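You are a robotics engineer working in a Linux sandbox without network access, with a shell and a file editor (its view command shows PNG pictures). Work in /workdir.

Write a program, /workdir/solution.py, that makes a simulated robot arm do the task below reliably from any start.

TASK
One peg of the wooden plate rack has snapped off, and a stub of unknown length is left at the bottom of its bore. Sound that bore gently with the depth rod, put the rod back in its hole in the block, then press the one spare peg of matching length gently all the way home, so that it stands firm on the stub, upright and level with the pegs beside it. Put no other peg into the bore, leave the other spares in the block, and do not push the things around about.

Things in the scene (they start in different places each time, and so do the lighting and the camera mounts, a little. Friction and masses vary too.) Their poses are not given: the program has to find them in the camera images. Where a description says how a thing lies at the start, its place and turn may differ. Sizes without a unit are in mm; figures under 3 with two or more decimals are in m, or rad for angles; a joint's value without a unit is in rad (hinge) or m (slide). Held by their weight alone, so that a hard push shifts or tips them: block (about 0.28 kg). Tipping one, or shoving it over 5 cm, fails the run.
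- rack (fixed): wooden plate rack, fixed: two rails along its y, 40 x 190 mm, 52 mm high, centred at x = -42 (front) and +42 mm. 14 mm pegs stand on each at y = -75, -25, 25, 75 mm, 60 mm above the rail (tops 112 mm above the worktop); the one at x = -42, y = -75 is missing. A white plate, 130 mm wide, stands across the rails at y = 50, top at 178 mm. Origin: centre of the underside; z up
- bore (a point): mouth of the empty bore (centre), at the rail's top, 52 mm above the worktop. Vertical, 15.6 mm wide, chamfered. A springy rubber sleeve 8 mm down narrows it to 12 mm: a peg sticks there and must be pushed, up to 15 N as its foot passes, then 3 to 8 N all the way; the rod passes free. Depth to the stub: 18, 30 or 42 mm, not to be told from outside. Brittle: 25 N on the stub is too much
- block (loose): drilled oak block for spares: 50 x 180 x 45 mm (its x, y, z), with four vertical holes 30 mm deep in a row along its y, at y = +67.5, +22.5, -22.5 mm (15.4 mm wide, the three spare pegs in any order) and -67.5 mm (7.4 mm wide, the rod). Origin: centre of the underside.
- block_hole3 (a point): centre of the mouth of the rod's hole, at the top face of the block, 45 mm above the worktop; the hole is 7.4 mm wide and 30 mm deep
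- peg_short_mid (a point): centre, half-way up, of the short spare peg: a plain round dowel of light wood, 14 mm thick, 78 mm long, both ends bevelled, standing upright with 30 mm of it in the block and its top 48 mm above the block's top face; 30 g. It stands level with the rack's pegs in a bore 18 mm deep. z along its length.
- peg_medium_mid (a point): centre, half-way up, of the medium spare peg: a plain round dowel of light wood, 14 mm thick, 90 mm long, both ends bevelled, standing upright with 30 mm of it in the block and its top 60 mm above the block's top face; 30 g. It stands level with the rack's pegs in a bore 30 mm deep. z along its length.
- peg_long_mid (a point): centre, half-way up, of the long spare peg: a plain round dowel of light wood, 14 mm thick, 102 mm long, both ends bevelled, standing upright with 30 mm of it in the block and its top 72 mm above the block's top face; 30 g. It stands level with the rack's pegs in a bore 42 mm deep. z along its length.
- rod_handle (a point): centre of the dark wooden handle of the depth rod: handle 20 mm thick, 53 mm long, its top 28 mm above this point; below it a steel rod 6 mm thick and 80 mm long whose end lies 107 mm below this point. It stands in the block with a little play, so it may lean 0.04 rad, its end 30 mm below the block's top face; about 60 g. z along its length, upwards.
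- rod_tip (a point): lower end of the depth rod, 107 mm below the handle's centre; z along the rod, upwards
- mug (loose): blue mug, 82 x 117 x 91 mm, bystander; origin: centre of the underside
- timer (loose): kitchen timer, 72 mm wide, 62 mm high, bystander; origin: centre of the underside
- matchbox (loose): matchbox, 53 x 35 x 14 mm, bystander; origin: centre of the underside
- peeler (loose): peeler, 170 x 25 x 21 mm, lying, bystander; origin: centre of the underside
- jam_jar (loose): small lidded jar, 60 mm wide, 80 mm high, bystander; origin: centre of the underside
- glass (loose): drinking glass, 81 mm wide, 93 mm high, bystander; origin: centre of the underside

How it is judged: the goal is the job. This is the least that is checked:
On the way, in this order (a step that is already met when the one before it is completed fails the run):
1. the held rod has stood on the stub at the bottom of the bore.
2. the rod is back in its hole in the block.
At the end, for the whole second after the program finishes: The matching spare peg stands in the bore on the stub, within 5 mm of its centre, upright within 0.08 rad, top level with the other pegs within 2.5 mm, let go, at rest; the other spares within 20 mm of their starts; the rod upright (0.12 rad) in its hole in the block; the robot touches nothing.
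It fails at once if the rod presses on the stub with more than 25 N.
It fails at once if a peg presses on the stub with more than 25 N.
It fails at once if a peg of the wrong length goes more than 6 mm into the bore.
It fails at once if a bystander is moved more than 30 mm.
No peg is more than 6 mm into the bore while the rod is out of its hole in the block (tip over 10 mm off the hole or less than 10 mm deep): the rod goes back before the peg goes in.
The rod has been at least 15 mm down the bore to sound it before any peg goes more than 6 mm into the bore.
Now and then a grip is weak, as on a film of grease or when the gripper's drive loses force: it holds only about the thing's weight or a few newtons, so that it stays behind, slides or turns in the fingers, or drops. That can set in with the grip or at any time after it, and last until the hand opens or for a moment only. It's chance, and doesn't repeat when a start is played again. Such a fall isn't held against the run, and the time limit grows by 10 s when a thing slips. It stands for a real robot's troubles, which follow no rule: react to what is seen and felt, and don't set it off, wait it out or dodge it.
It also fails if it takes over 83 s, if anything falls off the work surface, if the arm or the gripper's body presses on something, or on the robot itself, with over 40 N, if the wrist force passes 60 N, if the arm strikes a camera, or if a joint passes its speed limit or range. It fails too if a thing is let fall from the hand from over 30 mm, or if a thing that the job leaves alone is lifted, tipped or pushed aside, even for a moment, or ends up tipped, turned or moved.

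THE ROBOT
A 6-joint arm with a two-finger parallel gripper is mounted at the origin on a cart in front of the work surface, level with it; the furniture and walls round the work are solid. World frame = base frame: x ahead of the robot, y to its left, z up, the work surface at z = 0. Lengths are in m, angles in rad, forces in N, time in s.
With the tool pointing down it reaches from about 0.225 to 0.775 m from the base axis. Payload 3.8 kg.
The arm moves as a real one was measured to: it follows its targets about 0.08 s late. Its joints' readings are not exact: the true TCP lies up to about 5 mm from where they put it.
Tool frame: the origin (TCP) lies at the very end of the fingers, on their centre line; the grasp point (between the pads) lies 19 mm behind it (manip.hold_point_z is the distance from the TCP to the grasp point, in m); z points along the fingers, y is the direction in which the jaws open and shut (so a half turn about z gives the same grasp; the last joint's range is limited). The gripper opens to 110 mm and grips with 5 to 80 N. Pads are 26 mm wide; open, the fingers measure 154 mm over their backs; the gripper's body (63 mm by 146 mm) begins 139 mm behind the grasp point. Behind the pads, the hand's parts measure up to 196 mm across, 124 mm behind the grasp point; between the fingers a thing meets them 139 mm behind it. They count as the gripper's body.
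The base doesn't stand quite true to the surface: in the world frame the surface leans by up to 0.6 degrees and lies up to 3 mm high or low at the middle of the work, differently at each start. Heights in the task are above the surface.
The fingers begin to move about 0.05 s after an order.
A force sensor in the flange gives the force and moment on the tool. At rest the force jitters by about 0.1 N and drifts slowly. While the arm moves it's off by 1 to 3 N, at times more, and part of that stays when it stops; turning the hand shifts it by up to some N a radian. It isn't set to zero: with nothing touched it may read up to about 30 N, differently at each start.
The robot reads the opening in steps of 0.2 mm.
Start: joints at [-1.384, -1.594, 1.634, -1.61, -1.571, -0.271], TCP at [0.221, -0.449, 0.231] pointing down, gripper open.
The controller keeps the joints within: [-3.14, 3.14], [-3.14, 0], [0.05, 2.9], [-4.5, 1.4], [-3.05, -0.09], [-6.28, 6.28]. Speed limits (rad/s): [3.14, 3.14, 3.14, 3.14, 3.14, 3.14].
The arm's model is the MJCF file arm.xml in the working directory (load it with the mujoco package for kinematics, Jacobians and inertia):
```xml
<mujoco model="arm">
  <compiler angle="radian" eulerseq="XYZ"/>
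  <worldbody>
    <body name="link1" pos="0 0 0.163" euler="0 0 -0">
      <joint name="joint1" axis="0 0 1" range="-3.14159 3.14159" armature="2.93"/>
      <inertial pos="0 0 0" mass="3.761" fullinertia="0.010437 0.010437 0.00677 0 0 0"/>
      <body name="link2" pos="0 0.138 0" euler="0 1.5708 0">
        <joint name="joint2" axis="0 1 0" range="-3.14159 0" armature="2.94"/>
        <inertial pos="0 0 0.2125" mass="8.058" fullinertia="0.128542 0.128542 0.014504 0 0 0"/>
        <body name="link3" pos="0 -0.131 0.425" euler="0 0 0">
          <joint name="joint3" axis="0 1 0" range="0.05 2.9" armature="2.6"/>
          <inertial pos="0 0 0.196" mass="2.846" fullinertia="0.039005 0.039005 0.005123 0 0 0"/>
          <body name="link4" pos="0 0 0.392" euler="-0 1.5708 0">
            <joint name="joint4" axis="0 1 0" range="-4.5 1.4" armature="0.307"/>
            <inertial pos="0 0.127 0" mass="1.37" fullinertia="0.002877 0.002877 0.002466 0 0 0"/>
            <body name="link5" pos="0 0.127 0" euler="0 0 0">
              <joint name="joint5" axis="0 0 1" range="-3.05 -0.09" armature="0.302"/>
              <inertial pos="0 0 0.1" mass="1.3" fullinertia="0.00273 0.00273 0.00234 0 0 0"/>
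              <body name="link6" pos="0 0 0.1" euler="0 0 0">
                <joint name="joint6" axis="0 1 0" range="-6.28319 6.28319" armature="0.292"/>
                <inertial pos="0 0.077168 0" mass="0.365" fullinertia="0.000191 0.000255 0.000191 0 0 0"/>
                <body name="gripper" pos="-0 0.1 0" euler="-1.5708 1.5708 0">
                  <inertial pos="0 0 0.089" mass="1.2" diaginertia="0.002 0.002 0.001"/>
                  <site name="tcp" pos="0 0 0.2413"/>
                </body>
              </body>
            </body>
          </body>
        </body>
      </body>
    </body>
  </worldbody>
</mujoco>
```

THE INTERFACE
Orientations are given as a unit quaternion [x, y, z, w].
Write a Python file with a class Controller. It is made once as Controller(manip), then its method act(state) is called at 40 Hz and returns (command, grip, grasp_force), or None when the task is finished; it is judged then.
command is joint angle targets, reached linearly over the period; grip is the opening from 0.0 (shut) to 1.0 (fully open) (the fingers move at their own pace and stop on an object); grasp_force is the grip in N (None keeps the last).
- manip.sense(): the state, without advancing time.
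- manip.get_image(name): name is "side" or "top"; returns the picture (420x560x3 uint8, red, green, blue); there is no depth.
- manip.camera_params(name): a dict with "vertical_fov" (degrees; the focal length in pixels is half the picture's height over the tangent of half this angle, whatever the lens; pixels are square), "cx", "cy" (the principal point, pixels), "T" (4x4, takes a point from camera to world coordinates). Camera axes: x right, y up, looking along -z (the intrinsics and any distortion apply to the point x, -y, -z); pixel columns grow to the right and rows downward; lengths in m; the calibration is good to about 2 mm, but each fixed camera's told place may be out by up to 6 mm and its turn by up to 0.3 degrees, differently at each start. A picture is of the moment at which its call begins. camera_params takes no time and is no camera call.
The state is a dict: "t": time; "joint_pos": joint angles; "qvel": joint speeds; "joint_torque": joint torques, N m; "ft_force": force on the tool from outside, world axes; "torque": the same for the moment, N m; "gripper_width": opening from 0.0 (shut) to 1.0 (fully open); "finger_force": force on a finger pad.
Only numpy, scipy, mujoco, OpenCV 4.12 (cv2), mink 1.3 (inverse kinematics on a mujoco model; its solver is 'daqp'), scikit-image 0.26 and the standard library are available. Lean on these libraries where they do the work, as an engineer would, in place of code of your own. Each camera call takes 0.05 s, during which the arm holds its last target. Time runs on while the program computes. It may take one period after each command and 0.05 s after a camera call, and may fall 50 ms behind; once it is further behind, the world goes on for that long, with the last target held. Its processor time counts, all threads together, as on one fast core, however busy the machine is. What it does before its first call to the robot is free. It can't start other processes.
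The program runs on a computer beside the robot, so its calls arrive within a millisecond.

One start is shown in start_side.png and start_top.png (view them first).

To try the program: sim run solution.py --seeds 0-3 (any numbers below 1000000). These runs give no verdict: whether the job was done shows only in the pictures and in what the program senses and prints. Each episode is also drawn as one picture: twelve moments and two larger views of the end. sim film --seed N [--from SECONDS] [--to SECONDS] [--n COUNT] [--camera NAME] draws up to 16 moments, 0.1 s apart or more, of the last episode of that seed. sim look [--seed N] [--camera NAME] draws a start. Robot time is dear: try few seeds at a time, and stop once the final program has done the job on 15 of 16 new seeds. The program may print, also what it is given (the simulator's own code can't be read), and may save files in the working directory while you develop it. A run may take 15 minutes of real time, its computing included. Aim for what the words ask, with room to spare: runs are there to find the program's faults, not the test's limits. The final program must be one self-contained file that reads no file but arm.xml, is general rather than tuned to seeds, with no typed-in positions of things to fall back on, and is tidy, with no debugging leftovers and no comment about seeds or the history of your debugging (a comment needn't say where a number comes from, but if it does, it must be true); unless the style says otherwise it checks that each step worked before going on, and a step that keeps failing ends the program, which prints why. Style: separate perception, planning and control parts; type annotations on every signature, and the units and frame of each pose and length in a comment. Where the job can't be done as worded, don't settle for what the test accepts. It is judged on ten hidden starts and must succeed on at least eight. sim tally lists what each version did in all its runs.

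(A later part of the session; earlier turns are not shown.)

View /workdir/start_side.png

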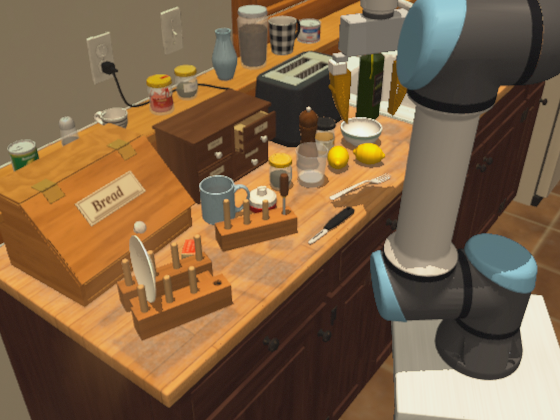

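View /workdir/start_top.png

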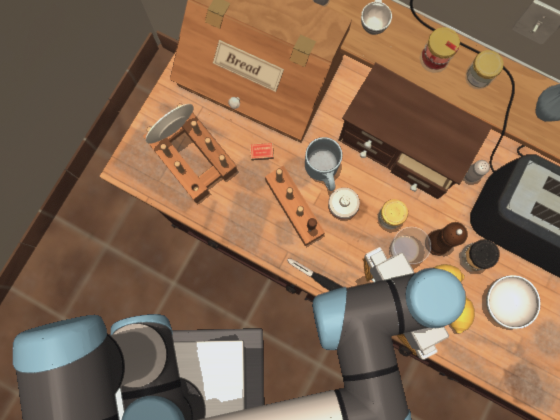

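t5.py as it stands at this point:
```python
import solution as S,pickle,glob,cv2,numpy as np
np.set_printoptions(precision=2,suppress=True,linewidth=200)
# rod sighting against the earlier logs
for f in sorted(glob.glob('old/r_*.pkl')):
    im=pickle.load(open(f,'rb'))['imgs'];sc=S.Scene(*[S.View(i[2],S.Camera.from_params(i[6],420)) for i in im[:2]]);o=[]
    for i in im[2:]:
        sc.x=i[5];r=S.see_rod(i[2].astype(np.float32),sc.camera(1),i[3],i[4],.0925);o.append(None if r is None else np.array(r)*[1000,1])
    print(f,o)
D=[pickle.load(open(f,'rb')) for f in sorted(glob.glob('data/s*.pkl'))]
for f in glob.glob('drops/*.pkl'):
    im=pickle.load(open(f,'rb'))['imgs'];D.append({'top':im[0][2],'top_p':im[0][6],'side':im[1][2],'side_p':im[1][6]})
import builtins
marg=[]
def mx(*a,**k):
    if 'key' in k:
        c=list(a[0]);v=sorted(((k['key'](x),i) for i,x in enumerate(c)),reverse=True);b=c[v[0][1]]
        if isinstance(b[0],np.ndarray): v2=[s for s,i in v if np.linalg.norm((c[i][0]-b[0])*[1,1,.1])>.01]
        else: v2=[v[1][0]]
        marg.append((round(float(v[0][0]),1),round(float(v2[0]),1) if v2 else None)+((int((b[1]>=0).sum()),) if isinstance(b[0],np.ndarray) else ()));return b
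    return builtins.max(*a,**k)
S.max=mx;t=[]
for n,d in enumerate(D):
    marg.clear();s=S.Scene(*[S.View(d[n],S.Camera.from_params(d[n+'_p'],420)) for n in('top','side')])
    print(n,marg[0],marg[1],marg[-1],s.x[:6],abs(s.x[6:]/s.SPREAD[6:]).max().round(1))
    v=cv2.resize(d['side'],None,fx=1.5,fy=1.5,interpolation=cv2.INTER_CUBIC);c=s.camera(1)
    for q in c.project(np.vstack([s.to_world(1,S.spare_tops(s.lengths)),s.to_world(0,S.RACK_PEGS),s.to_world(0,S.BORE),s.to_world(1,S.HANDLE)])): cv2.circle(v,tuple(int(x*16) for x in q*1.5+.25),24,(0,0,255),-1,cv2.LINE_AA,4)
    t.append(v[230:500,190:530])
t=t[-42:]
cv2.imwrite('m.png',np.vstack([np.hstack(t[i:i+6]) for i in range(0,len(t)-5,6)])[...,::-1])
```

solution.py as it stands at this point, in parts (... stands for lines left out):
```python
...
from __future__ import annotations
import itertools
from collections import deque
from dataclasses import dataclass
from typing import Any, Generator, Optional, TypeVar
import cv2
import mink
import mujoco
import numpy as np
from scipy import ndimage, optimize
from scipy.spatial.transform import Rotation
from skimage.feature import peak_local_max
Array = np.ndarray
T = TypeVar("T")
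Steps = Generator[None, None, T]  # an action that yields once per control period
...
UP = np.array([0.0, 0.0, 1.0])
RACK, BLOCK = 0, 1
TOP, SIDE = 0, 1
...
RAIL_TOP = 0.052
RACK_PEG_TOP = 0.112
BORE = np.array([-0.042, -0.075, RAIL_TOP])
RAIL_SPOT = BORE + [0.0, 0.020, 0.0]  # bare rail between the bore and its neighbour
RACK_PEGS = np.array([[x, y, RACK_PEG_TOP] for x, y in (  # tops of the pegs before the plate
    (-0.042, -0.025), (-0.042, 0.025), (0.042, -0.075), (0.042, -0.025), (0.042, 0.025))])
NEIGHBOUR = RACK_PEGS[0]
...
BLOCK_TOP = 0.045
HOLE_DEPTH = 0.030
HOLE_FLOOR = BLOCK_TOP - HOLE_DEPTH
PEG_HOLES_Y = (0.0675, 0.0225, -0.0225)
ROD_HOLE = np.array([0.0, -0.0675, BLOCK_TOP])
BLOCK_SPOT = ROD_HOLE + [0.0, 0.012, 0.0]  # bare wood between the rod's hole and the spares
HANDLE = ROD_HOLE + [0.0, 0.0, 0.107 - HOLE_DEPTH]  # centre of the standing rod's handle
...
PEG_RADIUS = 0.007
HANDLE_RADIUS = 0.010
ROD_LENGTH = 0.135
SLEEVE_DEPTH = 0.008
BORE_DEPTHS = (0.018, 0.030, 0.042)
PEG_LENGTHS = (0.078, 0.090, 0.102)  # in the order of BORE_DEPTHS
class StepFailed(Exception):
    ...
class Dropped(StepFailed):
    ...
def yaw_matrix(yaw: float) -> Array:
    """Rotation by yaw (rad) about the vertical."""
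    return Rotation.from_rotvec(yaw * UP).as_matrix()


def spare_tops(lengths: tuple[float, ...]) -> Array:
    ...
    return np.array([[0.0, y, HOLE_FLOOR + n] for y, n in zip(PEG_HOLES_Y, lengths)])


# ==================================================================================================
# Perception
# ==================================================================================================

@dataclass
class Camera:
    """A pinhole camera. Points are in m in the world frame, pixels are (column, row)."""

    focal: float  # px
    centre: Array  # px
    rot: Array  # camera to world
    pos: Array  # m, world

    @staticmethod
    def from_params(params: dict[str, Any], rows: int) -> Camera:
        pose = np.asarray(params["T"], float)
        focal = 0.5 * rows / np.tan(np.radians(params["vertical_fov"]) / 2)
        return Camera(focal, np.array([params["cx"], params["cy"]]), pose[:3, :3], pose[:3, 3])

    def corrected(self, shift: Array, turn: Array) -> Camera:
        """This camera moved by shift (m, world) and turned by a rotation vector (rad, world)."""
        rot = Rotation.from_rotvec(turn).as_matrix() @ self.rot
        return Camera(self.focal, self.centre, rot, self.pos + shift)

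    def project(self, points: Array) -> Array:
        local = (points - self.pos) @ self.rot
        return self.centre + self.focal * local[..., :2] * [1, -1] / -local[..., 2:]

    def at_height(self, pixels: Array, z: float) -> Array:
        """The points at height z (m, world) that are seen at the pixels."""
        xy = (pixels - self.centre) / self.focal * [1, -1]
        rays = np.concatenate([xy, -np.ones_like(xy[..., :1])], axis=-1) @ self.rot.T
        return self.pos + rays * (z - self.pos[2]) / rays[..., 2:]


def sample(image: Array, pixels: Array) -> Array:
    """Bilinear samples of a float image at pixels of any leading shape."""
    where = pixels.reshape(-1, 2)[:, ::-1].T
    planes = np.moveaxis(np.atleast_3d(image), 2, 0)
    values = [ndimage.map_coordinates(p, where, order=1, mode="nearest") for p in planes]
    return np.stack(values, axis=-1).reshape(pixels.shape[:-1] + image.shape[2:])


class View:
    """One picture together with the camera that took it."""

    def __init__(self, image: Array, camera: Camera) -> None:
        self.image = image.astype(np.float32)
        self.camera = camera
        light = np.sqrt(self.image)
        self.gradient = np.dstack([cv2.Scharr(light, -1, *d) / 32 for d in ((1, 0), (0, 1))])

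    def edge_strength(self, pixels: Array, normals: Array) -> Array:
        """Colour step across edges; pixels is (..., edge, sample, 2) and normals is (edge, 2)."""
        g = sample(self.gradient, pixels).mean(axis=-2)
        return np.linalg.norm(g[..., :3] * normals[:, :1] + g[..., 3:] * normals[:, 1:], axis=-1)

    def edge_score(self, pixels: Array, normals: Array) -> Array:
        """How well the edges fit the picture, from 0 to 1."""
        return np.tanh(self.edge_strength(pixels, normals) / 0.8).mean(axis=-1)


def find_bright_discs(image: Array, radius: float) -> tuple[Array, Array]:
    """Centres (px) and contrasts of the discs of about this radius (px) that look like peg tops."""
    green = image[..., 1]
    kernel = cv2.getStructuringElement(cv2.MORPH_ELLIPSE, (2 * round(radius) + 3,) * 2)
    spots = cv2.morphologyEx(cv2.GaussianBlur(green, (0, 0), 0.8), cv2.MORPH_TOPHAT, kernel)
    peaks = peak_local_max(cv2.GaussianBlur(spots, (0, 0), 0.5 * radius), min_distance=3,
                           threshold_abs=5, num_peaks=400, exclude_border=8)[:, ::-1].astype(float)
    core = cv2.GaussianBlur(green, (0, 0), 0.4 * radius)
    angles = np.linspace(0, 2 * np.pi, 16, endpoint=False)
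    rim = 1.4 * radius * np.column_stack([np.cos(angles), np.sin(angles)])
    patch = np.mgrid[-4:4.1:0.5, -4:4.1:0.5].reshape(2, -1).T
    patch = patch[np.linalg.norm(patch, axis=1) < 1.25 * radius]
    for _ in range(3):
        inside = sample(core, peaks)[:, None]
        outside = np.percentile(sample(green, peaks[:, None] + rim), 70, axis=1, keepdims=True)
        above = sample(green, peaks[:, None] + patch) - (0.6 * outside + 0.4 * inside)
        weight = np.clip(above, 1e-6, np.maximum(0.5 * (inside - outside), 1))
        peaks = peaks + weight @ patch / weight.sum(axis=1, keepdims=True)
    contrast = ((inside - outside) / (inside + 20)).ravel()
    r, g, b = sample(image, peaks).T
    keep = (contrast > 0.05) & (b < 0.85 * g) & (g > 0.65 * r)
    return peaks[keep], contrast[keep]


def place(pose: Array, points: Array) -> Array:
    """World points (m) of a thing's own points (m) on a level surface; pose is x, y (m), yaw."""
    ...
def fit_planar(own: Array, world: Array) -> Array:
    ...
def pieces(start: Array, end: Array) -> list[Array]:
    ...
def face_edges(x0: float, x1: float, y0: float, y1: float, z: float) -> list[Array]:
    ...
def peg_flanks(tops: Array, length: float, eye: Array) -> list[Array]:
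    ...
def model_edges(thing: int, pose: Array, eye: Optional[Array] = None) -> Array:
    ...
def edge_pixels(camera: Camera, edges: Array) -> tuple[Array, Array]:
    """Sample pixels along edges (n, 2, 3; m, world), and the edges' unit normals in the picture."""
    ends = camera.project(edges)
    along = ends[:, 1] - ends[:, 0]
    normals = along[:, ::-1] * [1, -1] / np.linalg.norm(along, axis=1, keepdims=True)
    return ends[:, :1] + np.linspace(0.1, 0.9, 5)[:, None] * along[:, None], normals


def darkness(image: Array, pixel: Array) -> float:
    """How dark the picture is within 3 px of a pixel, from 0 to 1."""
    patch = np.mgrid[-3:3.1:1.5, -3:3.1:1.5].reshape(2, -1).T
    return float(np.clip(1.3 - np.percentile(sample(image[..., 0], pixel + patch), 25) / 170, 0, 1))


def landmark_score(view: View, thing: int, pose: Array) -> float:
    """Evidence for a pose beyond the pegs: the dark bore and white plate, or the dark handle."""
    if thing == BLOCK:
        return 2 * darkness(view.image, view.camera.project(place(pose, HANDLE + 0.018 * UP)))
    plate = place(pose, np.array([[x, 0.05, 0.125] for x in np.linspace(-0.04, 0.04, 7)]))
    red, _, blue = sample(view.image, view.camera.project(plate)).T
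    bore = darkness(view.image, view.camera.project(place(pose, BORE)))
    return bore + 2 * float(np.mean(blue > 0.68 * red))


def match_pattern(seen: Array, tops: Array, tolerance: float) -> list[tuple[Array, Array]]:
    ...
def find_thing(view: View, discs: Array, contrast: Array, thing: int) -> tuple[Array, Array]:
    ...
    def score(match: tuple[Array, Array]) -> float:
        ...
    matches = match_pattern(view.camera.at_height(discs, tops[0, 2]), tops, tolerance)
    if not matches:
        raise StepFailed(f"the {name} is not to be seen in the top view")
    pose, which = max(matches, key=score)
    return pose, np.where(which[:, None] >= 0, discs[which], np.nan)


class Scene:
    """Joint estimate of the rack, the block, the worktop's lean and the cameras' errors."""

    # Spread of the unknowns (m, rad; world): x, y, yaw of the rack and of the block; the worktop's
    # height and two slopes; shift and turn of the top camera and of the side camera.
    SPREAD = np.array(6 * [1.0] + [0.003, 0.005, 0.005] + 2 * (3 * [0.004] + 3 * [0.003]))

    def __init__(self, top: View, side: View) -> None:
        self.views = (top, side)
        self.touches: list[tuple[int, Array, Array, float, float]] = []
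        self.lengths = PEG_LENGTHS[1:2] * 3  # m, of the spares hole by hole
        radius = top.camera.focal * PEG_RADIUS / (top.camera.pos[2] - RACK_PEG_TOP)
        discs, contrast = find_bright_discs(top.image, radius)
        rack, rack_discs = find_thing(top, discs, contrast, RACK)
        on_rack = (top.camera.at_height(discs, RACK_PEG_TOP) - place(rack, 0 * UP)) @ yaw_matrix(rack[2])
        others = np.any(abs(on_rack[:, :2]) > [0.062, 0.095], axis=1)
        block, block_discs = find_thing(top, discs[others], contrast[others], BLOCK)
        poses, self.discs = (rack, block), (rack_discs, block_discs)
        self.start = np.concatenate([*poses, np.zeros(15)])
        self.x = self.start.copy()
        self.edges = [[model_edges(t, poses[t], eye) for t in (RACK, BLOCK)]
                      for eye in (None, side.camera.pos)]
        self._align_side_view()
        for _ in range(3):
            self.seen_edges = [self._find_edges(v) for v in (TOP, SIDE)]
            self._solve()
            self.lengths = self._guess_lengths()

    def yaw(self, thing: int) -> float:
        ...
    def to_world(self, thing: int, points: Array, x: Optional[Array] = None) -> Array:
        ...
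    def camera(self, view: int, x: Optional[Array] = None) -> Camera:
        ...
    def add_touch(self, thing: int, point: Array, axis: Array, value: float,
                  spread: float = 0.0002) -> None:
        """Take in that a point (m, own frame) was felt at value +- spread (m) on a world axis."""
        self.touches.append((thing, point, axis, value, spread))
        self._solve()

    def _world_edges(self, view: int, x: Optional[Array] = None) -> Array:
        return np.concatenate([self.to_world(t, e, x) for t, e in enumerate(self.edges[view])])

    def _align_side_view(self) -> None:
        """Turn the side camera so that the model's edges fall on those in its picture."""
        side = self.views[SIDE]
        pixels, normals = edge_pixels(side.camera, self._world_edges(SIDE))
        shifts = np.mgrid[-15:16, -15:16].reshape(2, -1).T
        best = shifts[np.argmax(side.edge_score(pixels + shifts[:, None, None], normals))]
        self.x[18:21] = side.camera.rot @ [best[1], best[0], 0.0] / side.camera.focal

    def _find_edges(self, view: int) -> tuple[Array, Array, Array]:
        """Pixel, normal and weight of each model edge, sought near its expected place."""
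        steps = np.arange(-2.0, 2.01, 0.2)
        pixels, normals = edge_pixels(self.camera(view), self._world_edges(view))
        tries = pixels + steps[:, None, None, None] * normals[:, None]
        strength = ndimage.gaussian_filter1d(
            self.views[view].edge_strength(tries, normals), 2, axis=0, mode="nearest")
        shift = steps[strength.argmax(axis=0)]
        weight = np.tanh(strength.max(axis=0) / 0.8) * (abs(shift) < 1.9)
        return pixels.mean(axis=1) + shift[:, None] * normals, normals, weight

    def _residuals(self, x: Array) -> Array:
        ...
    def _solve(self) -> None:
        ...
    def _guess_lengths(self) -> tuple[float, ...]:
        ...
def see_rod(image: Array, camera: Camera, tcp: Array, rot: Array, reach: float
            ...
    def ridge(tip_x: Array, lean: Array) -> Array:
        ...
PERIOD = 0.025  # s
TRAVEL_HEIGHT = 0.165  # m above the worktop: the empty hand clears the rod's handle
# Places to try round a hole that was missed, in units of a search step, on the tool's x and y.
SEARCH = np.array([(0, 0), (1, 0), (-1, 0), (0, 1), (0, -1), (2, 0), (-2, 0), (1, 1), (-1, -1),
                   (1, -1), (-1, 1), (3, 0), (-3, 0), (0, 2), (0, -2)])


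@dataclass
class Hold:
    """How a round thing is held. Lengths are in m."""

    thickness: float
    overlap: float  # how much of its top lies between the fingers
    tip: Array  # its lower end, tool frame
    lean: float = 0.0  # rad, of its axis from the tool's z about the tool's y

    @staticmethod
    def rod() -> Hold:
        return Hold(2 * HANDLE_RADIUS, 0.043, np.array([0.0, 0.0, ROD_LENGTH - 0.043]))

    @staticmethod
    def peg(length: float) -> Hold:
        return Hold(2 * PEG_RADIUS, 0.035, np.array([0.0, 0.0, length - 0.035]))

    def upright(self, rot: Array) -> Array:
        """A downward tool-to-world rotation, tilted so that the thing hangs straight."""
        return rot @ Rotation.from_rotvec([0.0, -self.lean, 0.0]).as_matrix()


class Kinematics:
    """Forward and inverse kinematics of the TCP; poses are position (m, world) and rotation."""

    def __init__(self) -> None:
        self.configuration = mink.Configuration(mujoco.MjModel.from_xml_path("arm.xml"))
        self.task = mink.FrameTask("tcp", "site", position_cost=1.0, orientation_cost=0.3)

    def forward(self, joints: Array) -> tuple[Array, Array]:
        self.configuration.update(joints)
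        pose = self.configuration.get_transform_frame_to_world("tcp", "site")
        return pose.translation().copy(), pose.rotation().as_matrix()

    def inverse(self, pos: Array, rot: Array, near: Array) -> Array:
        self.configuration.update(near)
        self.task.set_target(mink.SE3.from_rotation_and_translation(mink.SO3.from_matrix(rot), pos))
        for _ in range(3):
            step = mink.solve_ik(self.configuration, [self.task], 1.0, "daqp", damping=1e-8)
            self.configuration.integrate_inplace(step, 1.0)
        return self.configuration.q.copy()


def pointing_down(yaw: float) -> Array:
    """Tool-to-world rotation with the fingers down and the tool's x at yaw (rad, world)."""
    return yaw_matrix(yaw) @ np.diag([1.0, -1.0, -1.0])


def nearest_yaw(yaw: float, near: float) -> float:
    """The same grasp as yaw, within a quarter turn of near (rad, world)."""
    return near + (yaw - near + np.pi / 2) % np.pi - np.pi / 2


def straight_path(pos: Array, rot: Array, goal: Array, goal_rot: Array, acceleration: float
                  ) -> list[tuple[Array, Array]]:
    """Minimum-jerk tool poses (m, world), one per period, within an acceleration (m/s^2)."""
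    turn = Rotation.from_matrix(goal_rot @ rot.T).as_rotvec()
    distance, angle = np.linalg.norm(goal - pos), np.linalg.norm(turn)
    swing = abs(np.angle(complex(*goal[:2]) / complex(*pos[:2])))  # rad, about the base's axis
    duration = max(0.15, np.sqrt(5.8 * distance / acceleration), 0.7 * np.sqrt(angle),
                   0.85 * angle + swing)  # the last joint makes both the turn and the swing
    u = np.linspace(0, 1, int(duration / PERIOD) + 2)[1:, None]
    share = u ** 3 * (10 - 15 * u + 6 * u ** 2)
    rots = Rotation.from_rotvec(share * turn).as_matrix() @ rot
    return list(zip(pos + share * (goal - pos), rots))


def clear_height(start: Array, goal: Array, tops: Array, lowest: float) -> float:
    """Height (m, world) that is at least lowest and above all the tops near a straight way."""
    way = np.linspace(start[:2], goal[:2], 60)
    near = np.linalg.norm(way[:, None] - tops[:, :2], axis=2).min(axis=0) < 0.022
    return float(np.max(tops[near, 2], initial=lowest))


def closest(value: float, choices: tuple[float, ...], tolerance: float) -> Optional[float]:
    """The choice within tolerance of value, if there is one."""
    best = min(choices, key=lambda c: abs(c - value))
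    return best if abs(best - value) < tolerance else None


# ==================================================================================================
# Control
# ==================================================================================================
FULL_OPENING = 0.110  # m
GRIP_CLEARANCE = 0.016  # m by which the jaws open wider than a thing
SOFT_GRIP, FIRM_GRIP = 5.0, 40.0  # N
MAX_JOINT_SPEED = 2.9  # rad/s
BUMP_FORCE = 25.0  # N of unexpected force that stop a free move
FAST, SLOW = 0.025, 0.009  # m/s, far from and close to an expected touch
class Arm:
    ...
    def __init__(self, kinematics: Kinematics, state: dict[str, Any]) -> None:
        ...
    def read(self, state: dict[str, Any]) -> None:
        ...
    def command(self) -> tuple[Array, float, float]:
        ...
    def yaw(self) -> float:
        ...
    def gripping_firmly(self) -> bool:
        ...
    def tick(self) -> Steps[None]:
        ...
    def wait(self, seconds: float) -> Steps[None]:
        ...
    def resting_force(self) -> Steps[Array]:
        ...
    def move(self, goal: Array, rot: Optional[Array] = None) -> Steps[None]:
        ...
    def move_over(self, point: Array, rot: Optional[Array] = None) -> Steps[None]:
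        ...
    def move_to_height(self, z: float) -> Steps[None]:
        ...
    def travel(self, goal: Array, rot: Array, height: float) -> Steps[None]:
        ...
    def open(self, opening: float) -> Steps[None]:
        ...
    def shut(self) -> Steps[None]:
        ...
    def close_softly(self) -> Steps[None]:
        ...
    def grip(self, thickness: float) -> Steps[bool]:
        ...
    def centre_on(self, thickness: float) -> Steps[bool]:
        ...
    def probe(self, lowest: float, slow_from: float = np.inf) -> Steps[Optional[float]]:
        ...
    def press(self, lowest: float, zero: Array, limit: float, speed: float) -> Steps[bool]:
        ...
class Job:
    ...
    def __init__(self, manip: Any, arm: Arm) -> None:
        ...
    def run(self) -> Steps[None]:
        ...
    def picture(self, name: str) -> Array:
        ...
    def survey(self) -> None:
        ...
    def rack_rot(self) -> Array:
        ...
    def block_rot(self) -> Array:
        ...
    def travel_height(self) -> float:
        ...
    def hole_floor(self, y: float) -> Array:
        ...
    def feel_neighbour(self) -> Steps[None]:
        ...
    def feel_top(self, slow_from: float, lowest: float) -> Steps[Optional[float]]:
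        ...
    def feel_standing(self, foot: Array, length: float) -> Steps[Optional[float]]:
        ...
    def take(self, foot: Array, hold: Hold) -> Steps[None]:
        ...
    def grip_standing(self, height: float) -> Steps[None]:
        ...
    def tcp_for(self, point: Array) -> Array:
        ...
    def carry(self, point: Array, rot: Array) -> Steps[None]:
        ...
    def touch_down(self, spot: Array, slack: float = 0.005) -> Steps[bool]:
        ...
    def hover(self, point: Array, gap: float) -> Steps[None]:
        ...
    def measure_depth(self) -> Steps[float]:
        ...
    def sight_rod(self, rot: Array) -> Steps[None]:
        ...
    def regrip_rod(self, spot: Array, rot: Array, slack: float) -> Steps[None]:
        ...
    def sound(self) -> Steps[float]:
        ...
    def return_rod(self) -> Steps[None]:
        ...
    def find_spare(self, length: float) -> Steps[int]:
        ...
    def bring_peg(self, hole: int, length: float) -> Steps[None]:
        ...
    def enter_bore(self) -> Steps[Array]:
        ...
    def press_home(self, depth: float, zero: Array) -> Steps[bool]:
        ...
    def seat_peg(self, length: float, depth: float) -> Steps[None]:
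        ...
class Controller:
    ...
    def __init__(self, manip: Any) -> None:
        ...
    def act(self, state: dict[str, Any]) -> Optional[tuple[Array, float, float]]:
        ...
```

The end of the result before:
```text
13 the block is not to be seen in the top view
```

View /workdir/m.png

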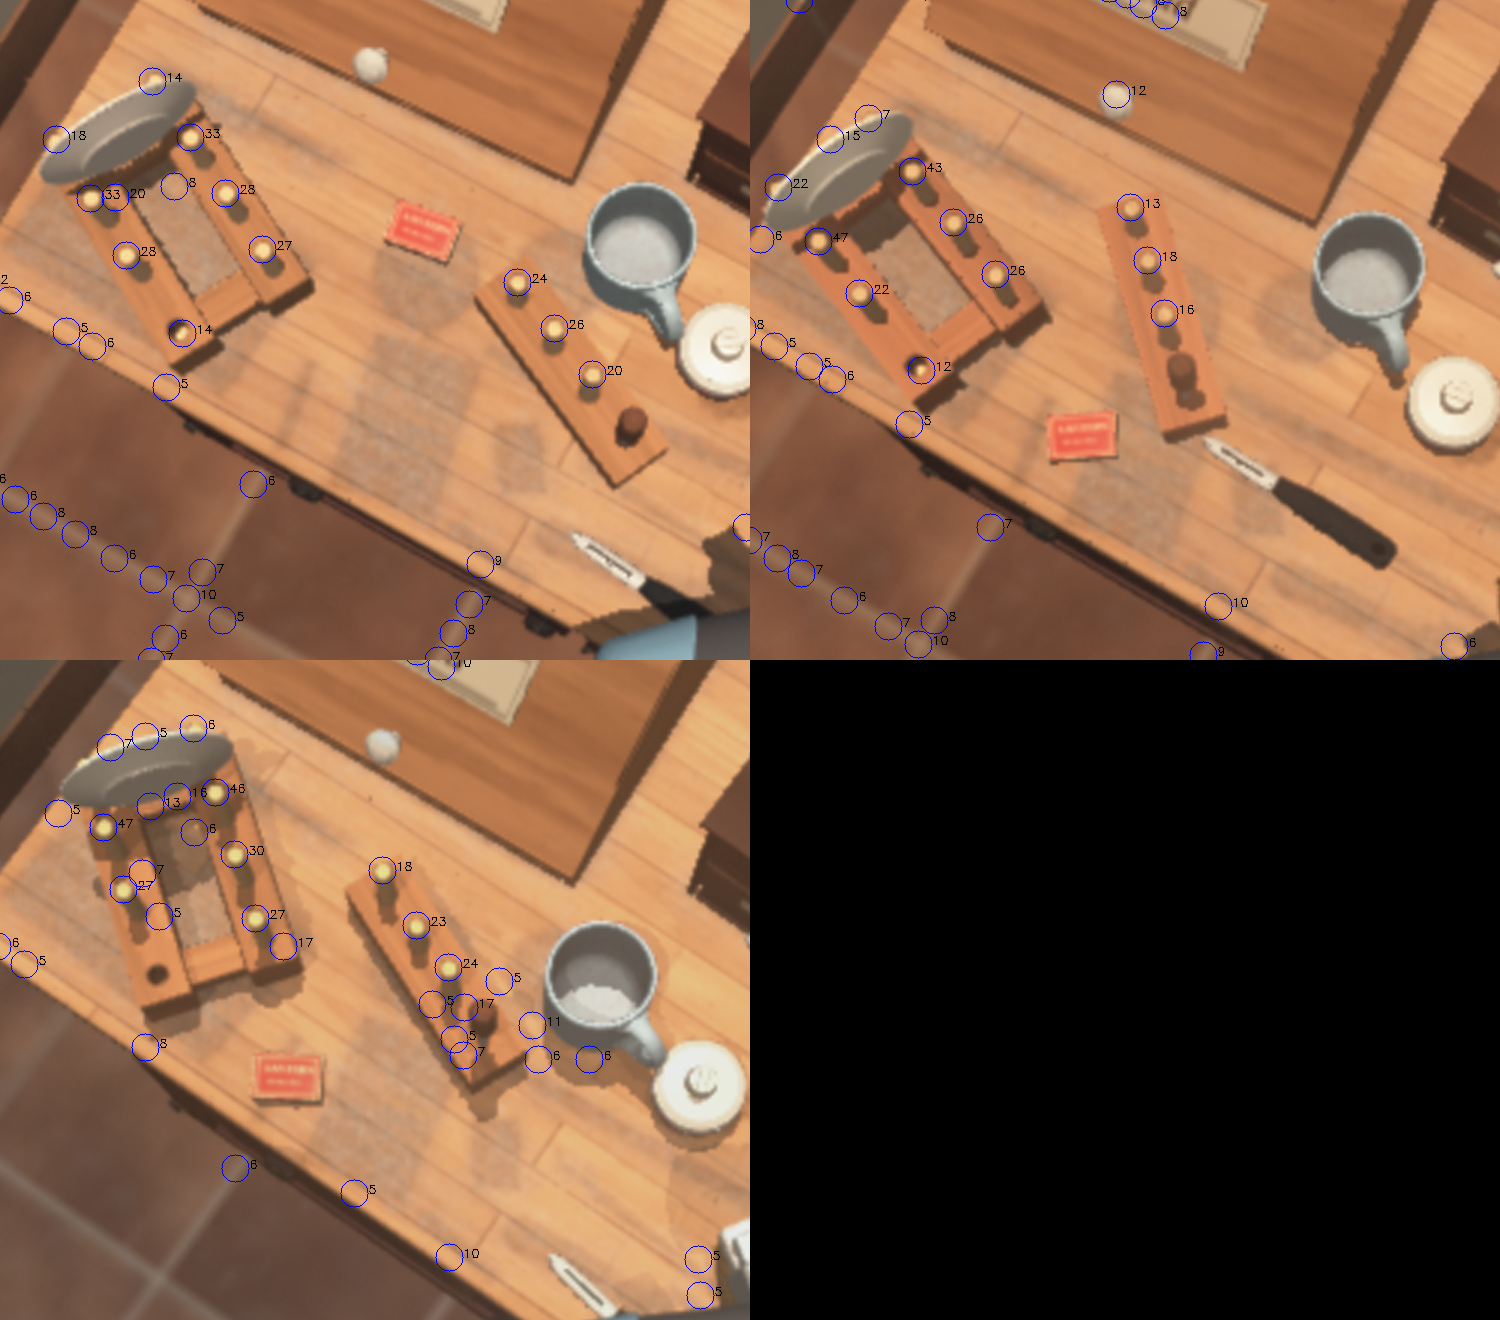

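```bash
cd /workdir; python - <<'E'
s=open('solution.py').read()
def rep(a,b):
    global s
    assert s.count(a)==1,(a,s.count(a)); s=s.replace(a,b)
def between(a,b,new):
    global s
    i=s.index(a);j=s.index(b,i) if b else len(s); s=s[:i]+new+s[j:]
between("def landmark_score","class Scene:",'''@dataclass
class Match:
    """A pose at which a thing's peg tops fall on bright discs in the top view."""

    pose: Array  # x, y (m, world) and yaw (rad)
    tops: Array  # m, own frame
    pixels: Array  # of each top's disc; NaN for a top that is not seen
    support: float  # 0 to 1: how many of the tops are seen, and how clearly


def match_tops(camera: Camera, discs: Array, contrast: Array, tops: Array, needed: int
               ) -> list[Match]:
    """All poses at which the needed number of peg tops (m, own frame) fall on discs (px)."""
    tolerance = 0.0025  # m
    seen = np.array([camera.at_height(discs, z) for z in tops[:, 2]])  # top, disc, xyz
    found = {}
    for i, j in itertools.combinations(range(len(tops)), 2):
        gaps = np.linalg.norm(seen[i, :, None, :2] - seen[j, :, :2], axis=2)
        for a, b in np.argwhere(abs(gaps - np.linalg.norm((tops[i] - tops[j])[:2])) < tolerance):
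            guess = place(fit_planar(tops[[i, j]], seen[[i, j], [a, b]]), tops)
            misses = np.linalg.norm(guess[:, None] - seen, axis=2)
            hit, which = misses.min(axis=1) < tolerance, misses.argmin(axis=1)
            if hit.sum() >= needed:
                found[tuple(np.where(hit, which, -1))] = Match(
                    fit_planar(tops[hit], seen[hit, which[hit]]), tops,
                    np.where(hit[:, None], discs[which], np.nan),
                    np.mean(hit * np.minimum(contrast[which] / 0.15, 1)))
    return list(found.values())


def outline_fit(view: View, thing: int, pose: Array, reach: int, flanks: bool
                ) -> tuple[float, Array]:
    """Best fit (0 to 1) of a thing's edges when shifted by up to reach (px), and that shift."""
    edges = model_edges(thing, pose, view.camera.pos if flanks else None)
    pixels, normals = edge_pixels(view.camera, place(pose, edges))
    shifts = np.mgrid[-reach:reach + 1, -reach:reach + 1].reshape(2, -1).T
    scores = view.edge_score(pixels + shifts[:, None, None], normals)
    return float(scores.max()), shifts[scores.argmax()]


def find_rack(top: View, discs: Array, contrast: Array) -> Match:
    """The rack, told by its pegs, its outline, its dark bore and its white plate."""
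    plate = np.array([[x, 0.05, 0.125] for x in np.linspace(-0.04, 0.04, 7)])  # m, rack frame

    def score(match: Match) -> float:
        red, _, blue = sample(top.image, top.camera.project(place(match.pose, plate))).T
        return (match.support + 2 * outline_fit(top, RACK, match.pose, 0, False)[0]
                + darkness(top, place(match.pose, BORE)) + 2 * np.mean(blue > 0.68 * red))

    best = max(match_tops(top.camera, discs, contrast, RACK_PEGS, 3), key=score, default=None)
    if best is None or score(best) < 3.8:
        raise StepFailed("the rack is not to be seen in the top view")
    return best


def find_block(top: View, side: View, discs: Array, contrast: Array) -> Match:
    """The block, told by its spares, its outline in both views and the rod's dark handle."""
    def glance(match: Match) -> float:
        return (match.support + darkness(top, place(match.pose, HANDLE + 0.018 * UP))
                + darkness(side, place(match.pose, HANDLE)))

    def score(match: Match) -> float:
        handle = sample(side.image, side.camera.project(place(match.pose, HANDLE)))
        return (glance(match) + float(handle[0] > 1.4 * handle[2])
                + 2 * outline_fit(top, BLOCK, match.pose, 0, False)[0]
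                + 4 * outline_fit(side, BLOCK, match.pose, 2, True)[0])

    for needed, faintest in ((3, 0.0), (2, 0.1)):
        clear = contrast > faintest
        matches = [m for lengths in itertools.permutations(PEG_LENGTHS) for m in
                   match_tops(top.camera, discs[clear], contrast[clear], spare_tops(lengths), needed)]
        best = max(sorted(matches, key=glance)[-120:], key=score, default=None)
        if best is not None and score(best) > 6.3:
            return best
    raise StepFailed("the block is not to be seen")


''')
rep('''def darkness(image: Array, pixel: Array) -> float:
    """How dark the picture is within 3 px of a pixel, from 0 to 1."""
    patch = np.mgrid[-3:3.1:1.5, -3:3.1:1.5].reshape(2, -1).T
    return float(np.clip(1.3 - np.percentile(sample(image[..., 0], pixel + patch), 25) / 170, 0, 1))
''','''def darkness(view: View, point: Array) -> float:
    """How dark the picture is within 3 px of a point (m, world), from 0 to 1."""
    patch = np.mgrid[-3:3.1:1.5, -3:3.1:1.5].reshape(2, -1).T
    red = sample(view.image[..., 0], view.camera.project(point) + patch)
    return float(np.clip(1.3 - np.percentile(red, 25) / 170, 0, 1))
''')
between("        self.lengths = PEG_LENGTHS[1:2]","        for _ in range(3):\n            self.seen",'''        radius = top.camera.focal * PEG_RADIUS / (top.camera.pos[2] - RACK_PEG_TOP)  # px
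        discs, contrast = find_bright_discs(top.image, radius)
        rack = find_rack(top, discs, contrast)
        # The cameras disagree a little: turn the side one so that both see the rack in one place.
        right, down = outline_fit(side, RACK, rack.pose, 15, True)[1]
        turn = side.camera.rot @ [down, right, 0.0] / side.camera.focal
        turned = View(side.image, side.camera.corrected(np.zeros(3), turn))
        block = find_block(top, turned, discs, contrast)
        self.discs = (rack.pixels, block.pixels)
        self.lengths = tuple(block.tops[:, 2] - HOLE_FLOOR)  # m, of the spares hole by hole
        self.start = np.concatenate([rack.pose, block.pose, np.zeros(15)])
        self.x = np.concatenate([self.start[:-3], turn])
        self.edges = [[model_edges(RACK, rack.pose, eye), model_edges(BLOCK, block.pose, eye)]
                      for eye in (None, side.camera.pos)]
''')
between("    def _align_side_view","    def _find_edges","")
rep('''    return Rotation.from_rotvec(yaw * UP).as_matrix()''','''    c, s = np.cos(yaw), np.sin(yaw)
    return np.array([[c, -s, 0.0], [s, c, 0.0], [0.0, 0.0, 1.0]])''')
open('solution.py','w').write(s)
E
cat > t5.py <<'E'
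import solution as S,pickle,glob,cv2,numpy as np,time
np.set_printoptions(precision=2,suppress=True,linewidth=200)
D=[pickle.load(open(f,'rb')) for f in sorted(glob.glob('data/s*.pkl'))]
for f in sorted(glob.glob('drops/*.pkl')+glob.glob('data/r_*.pkl')):
    im=pickle.load(open(f,'rb'))['imgs'];D.append({'top':im[0][2],'top_p':im[0][6],'side':im[1][2],'side_p':im[1][6]})
import builtins
marg=[]
def mx(*a,**k):
    if 'default' in k:
        c=list(a[0])
        if not c: return None
        v=sorted(((k['key'](x),i) for i,x in enumerate(c)),reverse=True);b=c[v[0][1]]
        v2=[s for s,i in v if np.linalg.norm((c[i].pose-b.pose)*[1,1,.1])>.015]
        marg.append((round(float(v[0][0]),1),round(float(v2[0]),1) if v2 else None,len(c)));return b
    return builtins.max(*a,**k)
S.max=mx;t=[];fb=S.find_bright_discs
for n,d in enumerate(D):
    S.find_bright_discs=fb;V=[S.View(d[n],S.Camera.from_params(d[n+'_p'],420)) for n in('top','side')]
    marg.clear();t0=time.time();s=S.Scene(*V);t1=time.time()-t0
    m1=list(marg);marg.clear()
    def fb2(*a):
        p,c=fb(*a);k=np.linalg.norm(p-s.discs[1][n%3],axis=1)>3;return p[k],c[k]
    S.find_bright_discs=fb2;t0=time.time()
    try: s2=S.Scene(*V);e=np.linalg.norm(s2.to_world(1,S.ROD_HOLE)-s.to_world(1,S.ROD_HOLE))*1000
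    except S.StepFailed: e=-1
    print(n,m1,round(t1,2),abs(s.x[6:]/s.SPREAD[6:]).max().round(1),'| one hidden',marg[1:],round(e,1),round(time.time()-t0,2))
    v=cv2.resize(d['side'],None,fx=1.5,fy=1.5,interpolation=cv2.INTER_CUBIC);c=s.camera(1)
    for q in c.project(np.vstack([s.to_world(1,S.spare_tops(s.lengths)),s.to_world(0,S.RACK_PEGS),s.to_world(0,S.BORE),s.to_world(1,S.HANDLE)])): cv2.circle(v,tuple(int(x*16) for x in q*1.5+.25),24,(0,0,255),-1,cv2.LINE_AA,4)
    t.append(v[230:500,190:530])
t=t[-42:]
cv2.imwrite('m.png',np.vstack([np.hstack(t[i:i+6]) for i in range(0,len(t)-5,6)])[...,::-1])
E
OMP_NUM_THREADS=1 python t5.py
```

View /workdir/m.png

```text
0 [(5.5, 3.0, 17), (8.2, 5.5, 10)] 0.37 0.8 | one hidden [(5.5, 5.3, 6), (7.8, 6.7, 102)] 0.1 0.65
1 [(5.2, 2.9, 19), (8.4, 5.5, 10)] 0.35 0.4 | one hidden [(5.5, 5.5, 8), (8.1, 5.6, 52)] 0.4 0.46
2 [(5.3, 3.1, 16), (8.5, 5.5, 8)] 0.33 1.0 | one hidden [(5.3, 5.0, 6), (8.2, 5.8, 120)] 0.3 0.65
3 [(5.1, 3.0, 15), (8.2, 5.8, 10)] 0.31 0.8 | one hidden [(5.8, 5.8, 8), (7.8, 6.1, 76)] 0.5 0.51
4 [(5.2, 2.8, 10), (8.7, 5.9, 14)] 0.34 1.1 | one hidden [(5.9, 5.4, 12), (8.4, 5.9, 50)] 0.2 0.47
5 [(4.8, 2.6, 15), (8.2, 5.9, 12)] 0.35 1.1 | one hidden [(5.5, 5.3, 10), (7.9, 5.7, 66)] 0.2 0.52
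6 [(5.0, 2.9, 16), (8.3, 5.7, 16)] 0.37 0.7 | one hidden [(5.4, 4.7, 14), (8.0, 6.9, 100)] 0.2 0.65
7 [(5.1, 3.3, 10), (8.4, 5.9, 14)] 0.36 0.8 | one hidden [(5.7, 5.1, 12), (8.0, 5.7, 58)] 0.2 0.51
8 [(5.1, 3.0, 15), (8.6, 5.3, 6)] 0.32 0.4 | one hidden [(5.3, 4.8, 4), (8.2, 5.7, 64)] 0.4 0.48
9 [(5.3, 3.2, 12), (7.8, 5.5, 8)] 0.32 0.7 | one hidden [(5.5, 4.9, 6), (7.5, 5.8, 54)] 0.2 0.45
10 [(5.2, 2.8, 12), (7.8, 5.4, 22)] 0.4 0.8 | one hidden [(5.0, 4.8, 20), (7.5, 5.1, 48)] 0.0 0.53
11 [(5.1, 2.9, 22), (7.7, 5.9, 14)] 0.34 1.2 | one hidden [(5.5, 5.4, 12), (7.3, 5.5, 78)] 0.2 0.58
12 [(5.1, 2.8, 11), (8.1, 5.3, 8)] 0.31 0.8 | one hidden [(5.3, 4.7, 6), (7.8, 5.6, 32)] 0.3 0.39
13 [(5.2, 2.8, 9), (8.6, 6.4, 4)] 0.28 0.6 | one hidden [(5.3, 5.3, 2), (8.2, 6.1, 50)] 0.2 0.41
14 [(5.2, 2.9, 13), (8.1, 5.7, 6)] 0.34 0.6 | one hidden [(5.2, 4.8, 4), (6.1, 5.3, 112)] -1 0.52
15 [(5.1, 3.0, 16), (8.3, 5.7, 12)] 0.36 0.9 | one hidden [(5.7, 5.2, 10), (7.9, 6.2, 120)] 0.2 0.69
16 [(5.2, 3.3, 17), (8.1, 6.1, 10)] 0.33 0.7 | one hidden [(5.3, 4.7, 6), (5.3, 5.3, 70)] -1 0.39
17 [(5.1, 2.7, 14), (8.2, 5.5, 8)] 0.32 0.8 | one hidden [(5.0, 5.0, 6), (7.8, 5.9, 78)] 0.3 0.52
18 [(4.9, 2.6, 6), (7.9, 6.5, 8)] 0.4 1.2 | one hidden [(4.8, 4.6, 6), (7.6, 6.2, 86)] 2.3 0.62
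19 [(5.2, 2.7, 12), (6.9, 4.9, 12)] 0.37 0.6 | one hidden [(4.9, 4.8, 10), (6.6, 5.4, 54)] 0.6 0.54
20 [(5.1, 2.9, 11), (8.2, 5.7, 20)] 0.34 0.6 | one hidden [(5.1, 5.0, 18), (8.0, 5.9, 54)] 0.9 0.49
21 [(5.1, 3.1, 16), (8.4, 6.0, 12)] 0.35 1.1 | one hidden [(5.9, 5.0, 6), (8.0, 6.5, 106)] 0.2 0.61
22 [(5.2, 3.0, 12), (8.7, 5.8, 6)] 0.28 0.9 | one hidden [(5.0, 5.0, 4), (8.4, 5.5, 82)] 0.1 0.5
23 [(5.6, 3.2, 10), (8.6, 5.9, 6)] 0.33 1.0 | one hidden [(5.5, 5.3, 4), (8.3, 5.9, 104)] 0.3 0.62
24 [(5.2, 2.8, 21), (8.1, 5.3, 10)] 0.35 1.1 | one hidden [(5.3, 5.0, 8), (7.8, 6.9, 120)] 0.2 0.75
25 [(5.2, 2.8, 15), (8.2, 5.5, 24)] 0.38 0.9 | one hidden [(5.1, 4.9, 22), (7.8, 5.6, 120)] 0.0 0.7
26 [(5.2, 2.8, 15), (8.3, 6.5, 16)] 0.35 0.6 | one hidden [(5.5, 5.2, 14), (8.0, 6.2, 62)] 0.3 0.53
27 [(5.1, 2.8, 18), (8.5, 6.1, 16)] 0.38 1.2 | one hidden [(5.5, 5.4, 14), (8.2, 6.4, 120)] 0.4 0.72
28 [(5.3, 2.9, 11), (8.2, 5.6, 14)] 0.34 0.7 | one hidden [(5.6, 5.6, 12), (8.1, 5.6, 50)] 0.2 0.48
29 [(5.4, 2.9, 18), (8.2, 5.4, 8)] 0.4 1.0 | one hidden [(5.4, 4.9, 6), (7.9, 6.4, 120)] 0.7 0.72
30 [(5.3, 3.3, 10), (9.0, 6.2, 8)] 0.31 0.8 | one hidden [(6.0, 5.2, 4), (8.7, 6.6, 44)] 0.1 0.42
31 [(5.3, 2.9, 11), (8.1, 5.3, 6)] 0.28 0.5 | one hidden [(5.2, 4.7, 4), (7.8, 5.5, 42)] 0.1 0.38
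32 [(5.0, 2.7, 10), (7.9, 6.0, 8)] 0.3 0.9 | one hidden [(5.4, 4.8, 6), (7.4, 5.7, 80)] 0.3 0.51
33 [(5.0, 3.1, 16), (8.5, 5.9, 10)] 0.34 0.7 | one hidden [(4.7, 4.1, 8), (8.2, 7.6, 84)] 0.1 0.58
34 [(5.1, 2.7, 15), (7.6, 5.3, 18)] 0.38 1.2 | one hidden [(5.3, 4.4, 16), (7.3, 5.3, 62)] 0.1 0.54
35 [(4.8, 2.6, 6), (7.7, 5.4, 16)] 0.32 0.6 | one hidden [(4.9, 4.7, 14), (7.5, 5.4, 46)] 0.3 0.45
36 [(4.8, 2.3, 10), (7.6, 5.2, 6)] 0.35 0.7 | one hidden [(4.9, 3.4, 2), (7.2, 5.7, 120)] 0.0 0.66
37 [(5.4, 3.3, 10), (8.4, 6.1, 10)] 0.31 1.1 | one hidden [(6.1, 5.9, 8), (8.0, 6.1, 120)] 0.1 0.65
38 [(5.1, 2.9, 12), (8.0, 6.0, 10)] 0.32 0.8 | one hidden [(5.7, 5.6, 8), (7.7, 6.0, 76)] 0.2 0.51
39 [(5.2, 2.5, 10), (7.6, 5.4, 20)] 0.42 0.6 | one hidden [(5.4, 5.2, 18), (7.3, 6.1, 120)] 0.9 0.81
40 [(5.0, 2.4, 10), (7.9, 5.4, 6)] 0.31 0.6 | one hidden [(5.3, 4.7, 4), (7.6, 5.5, 74)] 0.1 0.5
41 [(5.0, 3.3, 12), (8.4, 6.3, 8)] 0.32 1.1 | one hidden [(5.6, 5.6, 6), (8.2, 6.5, 94)] 0.1 0.57
```

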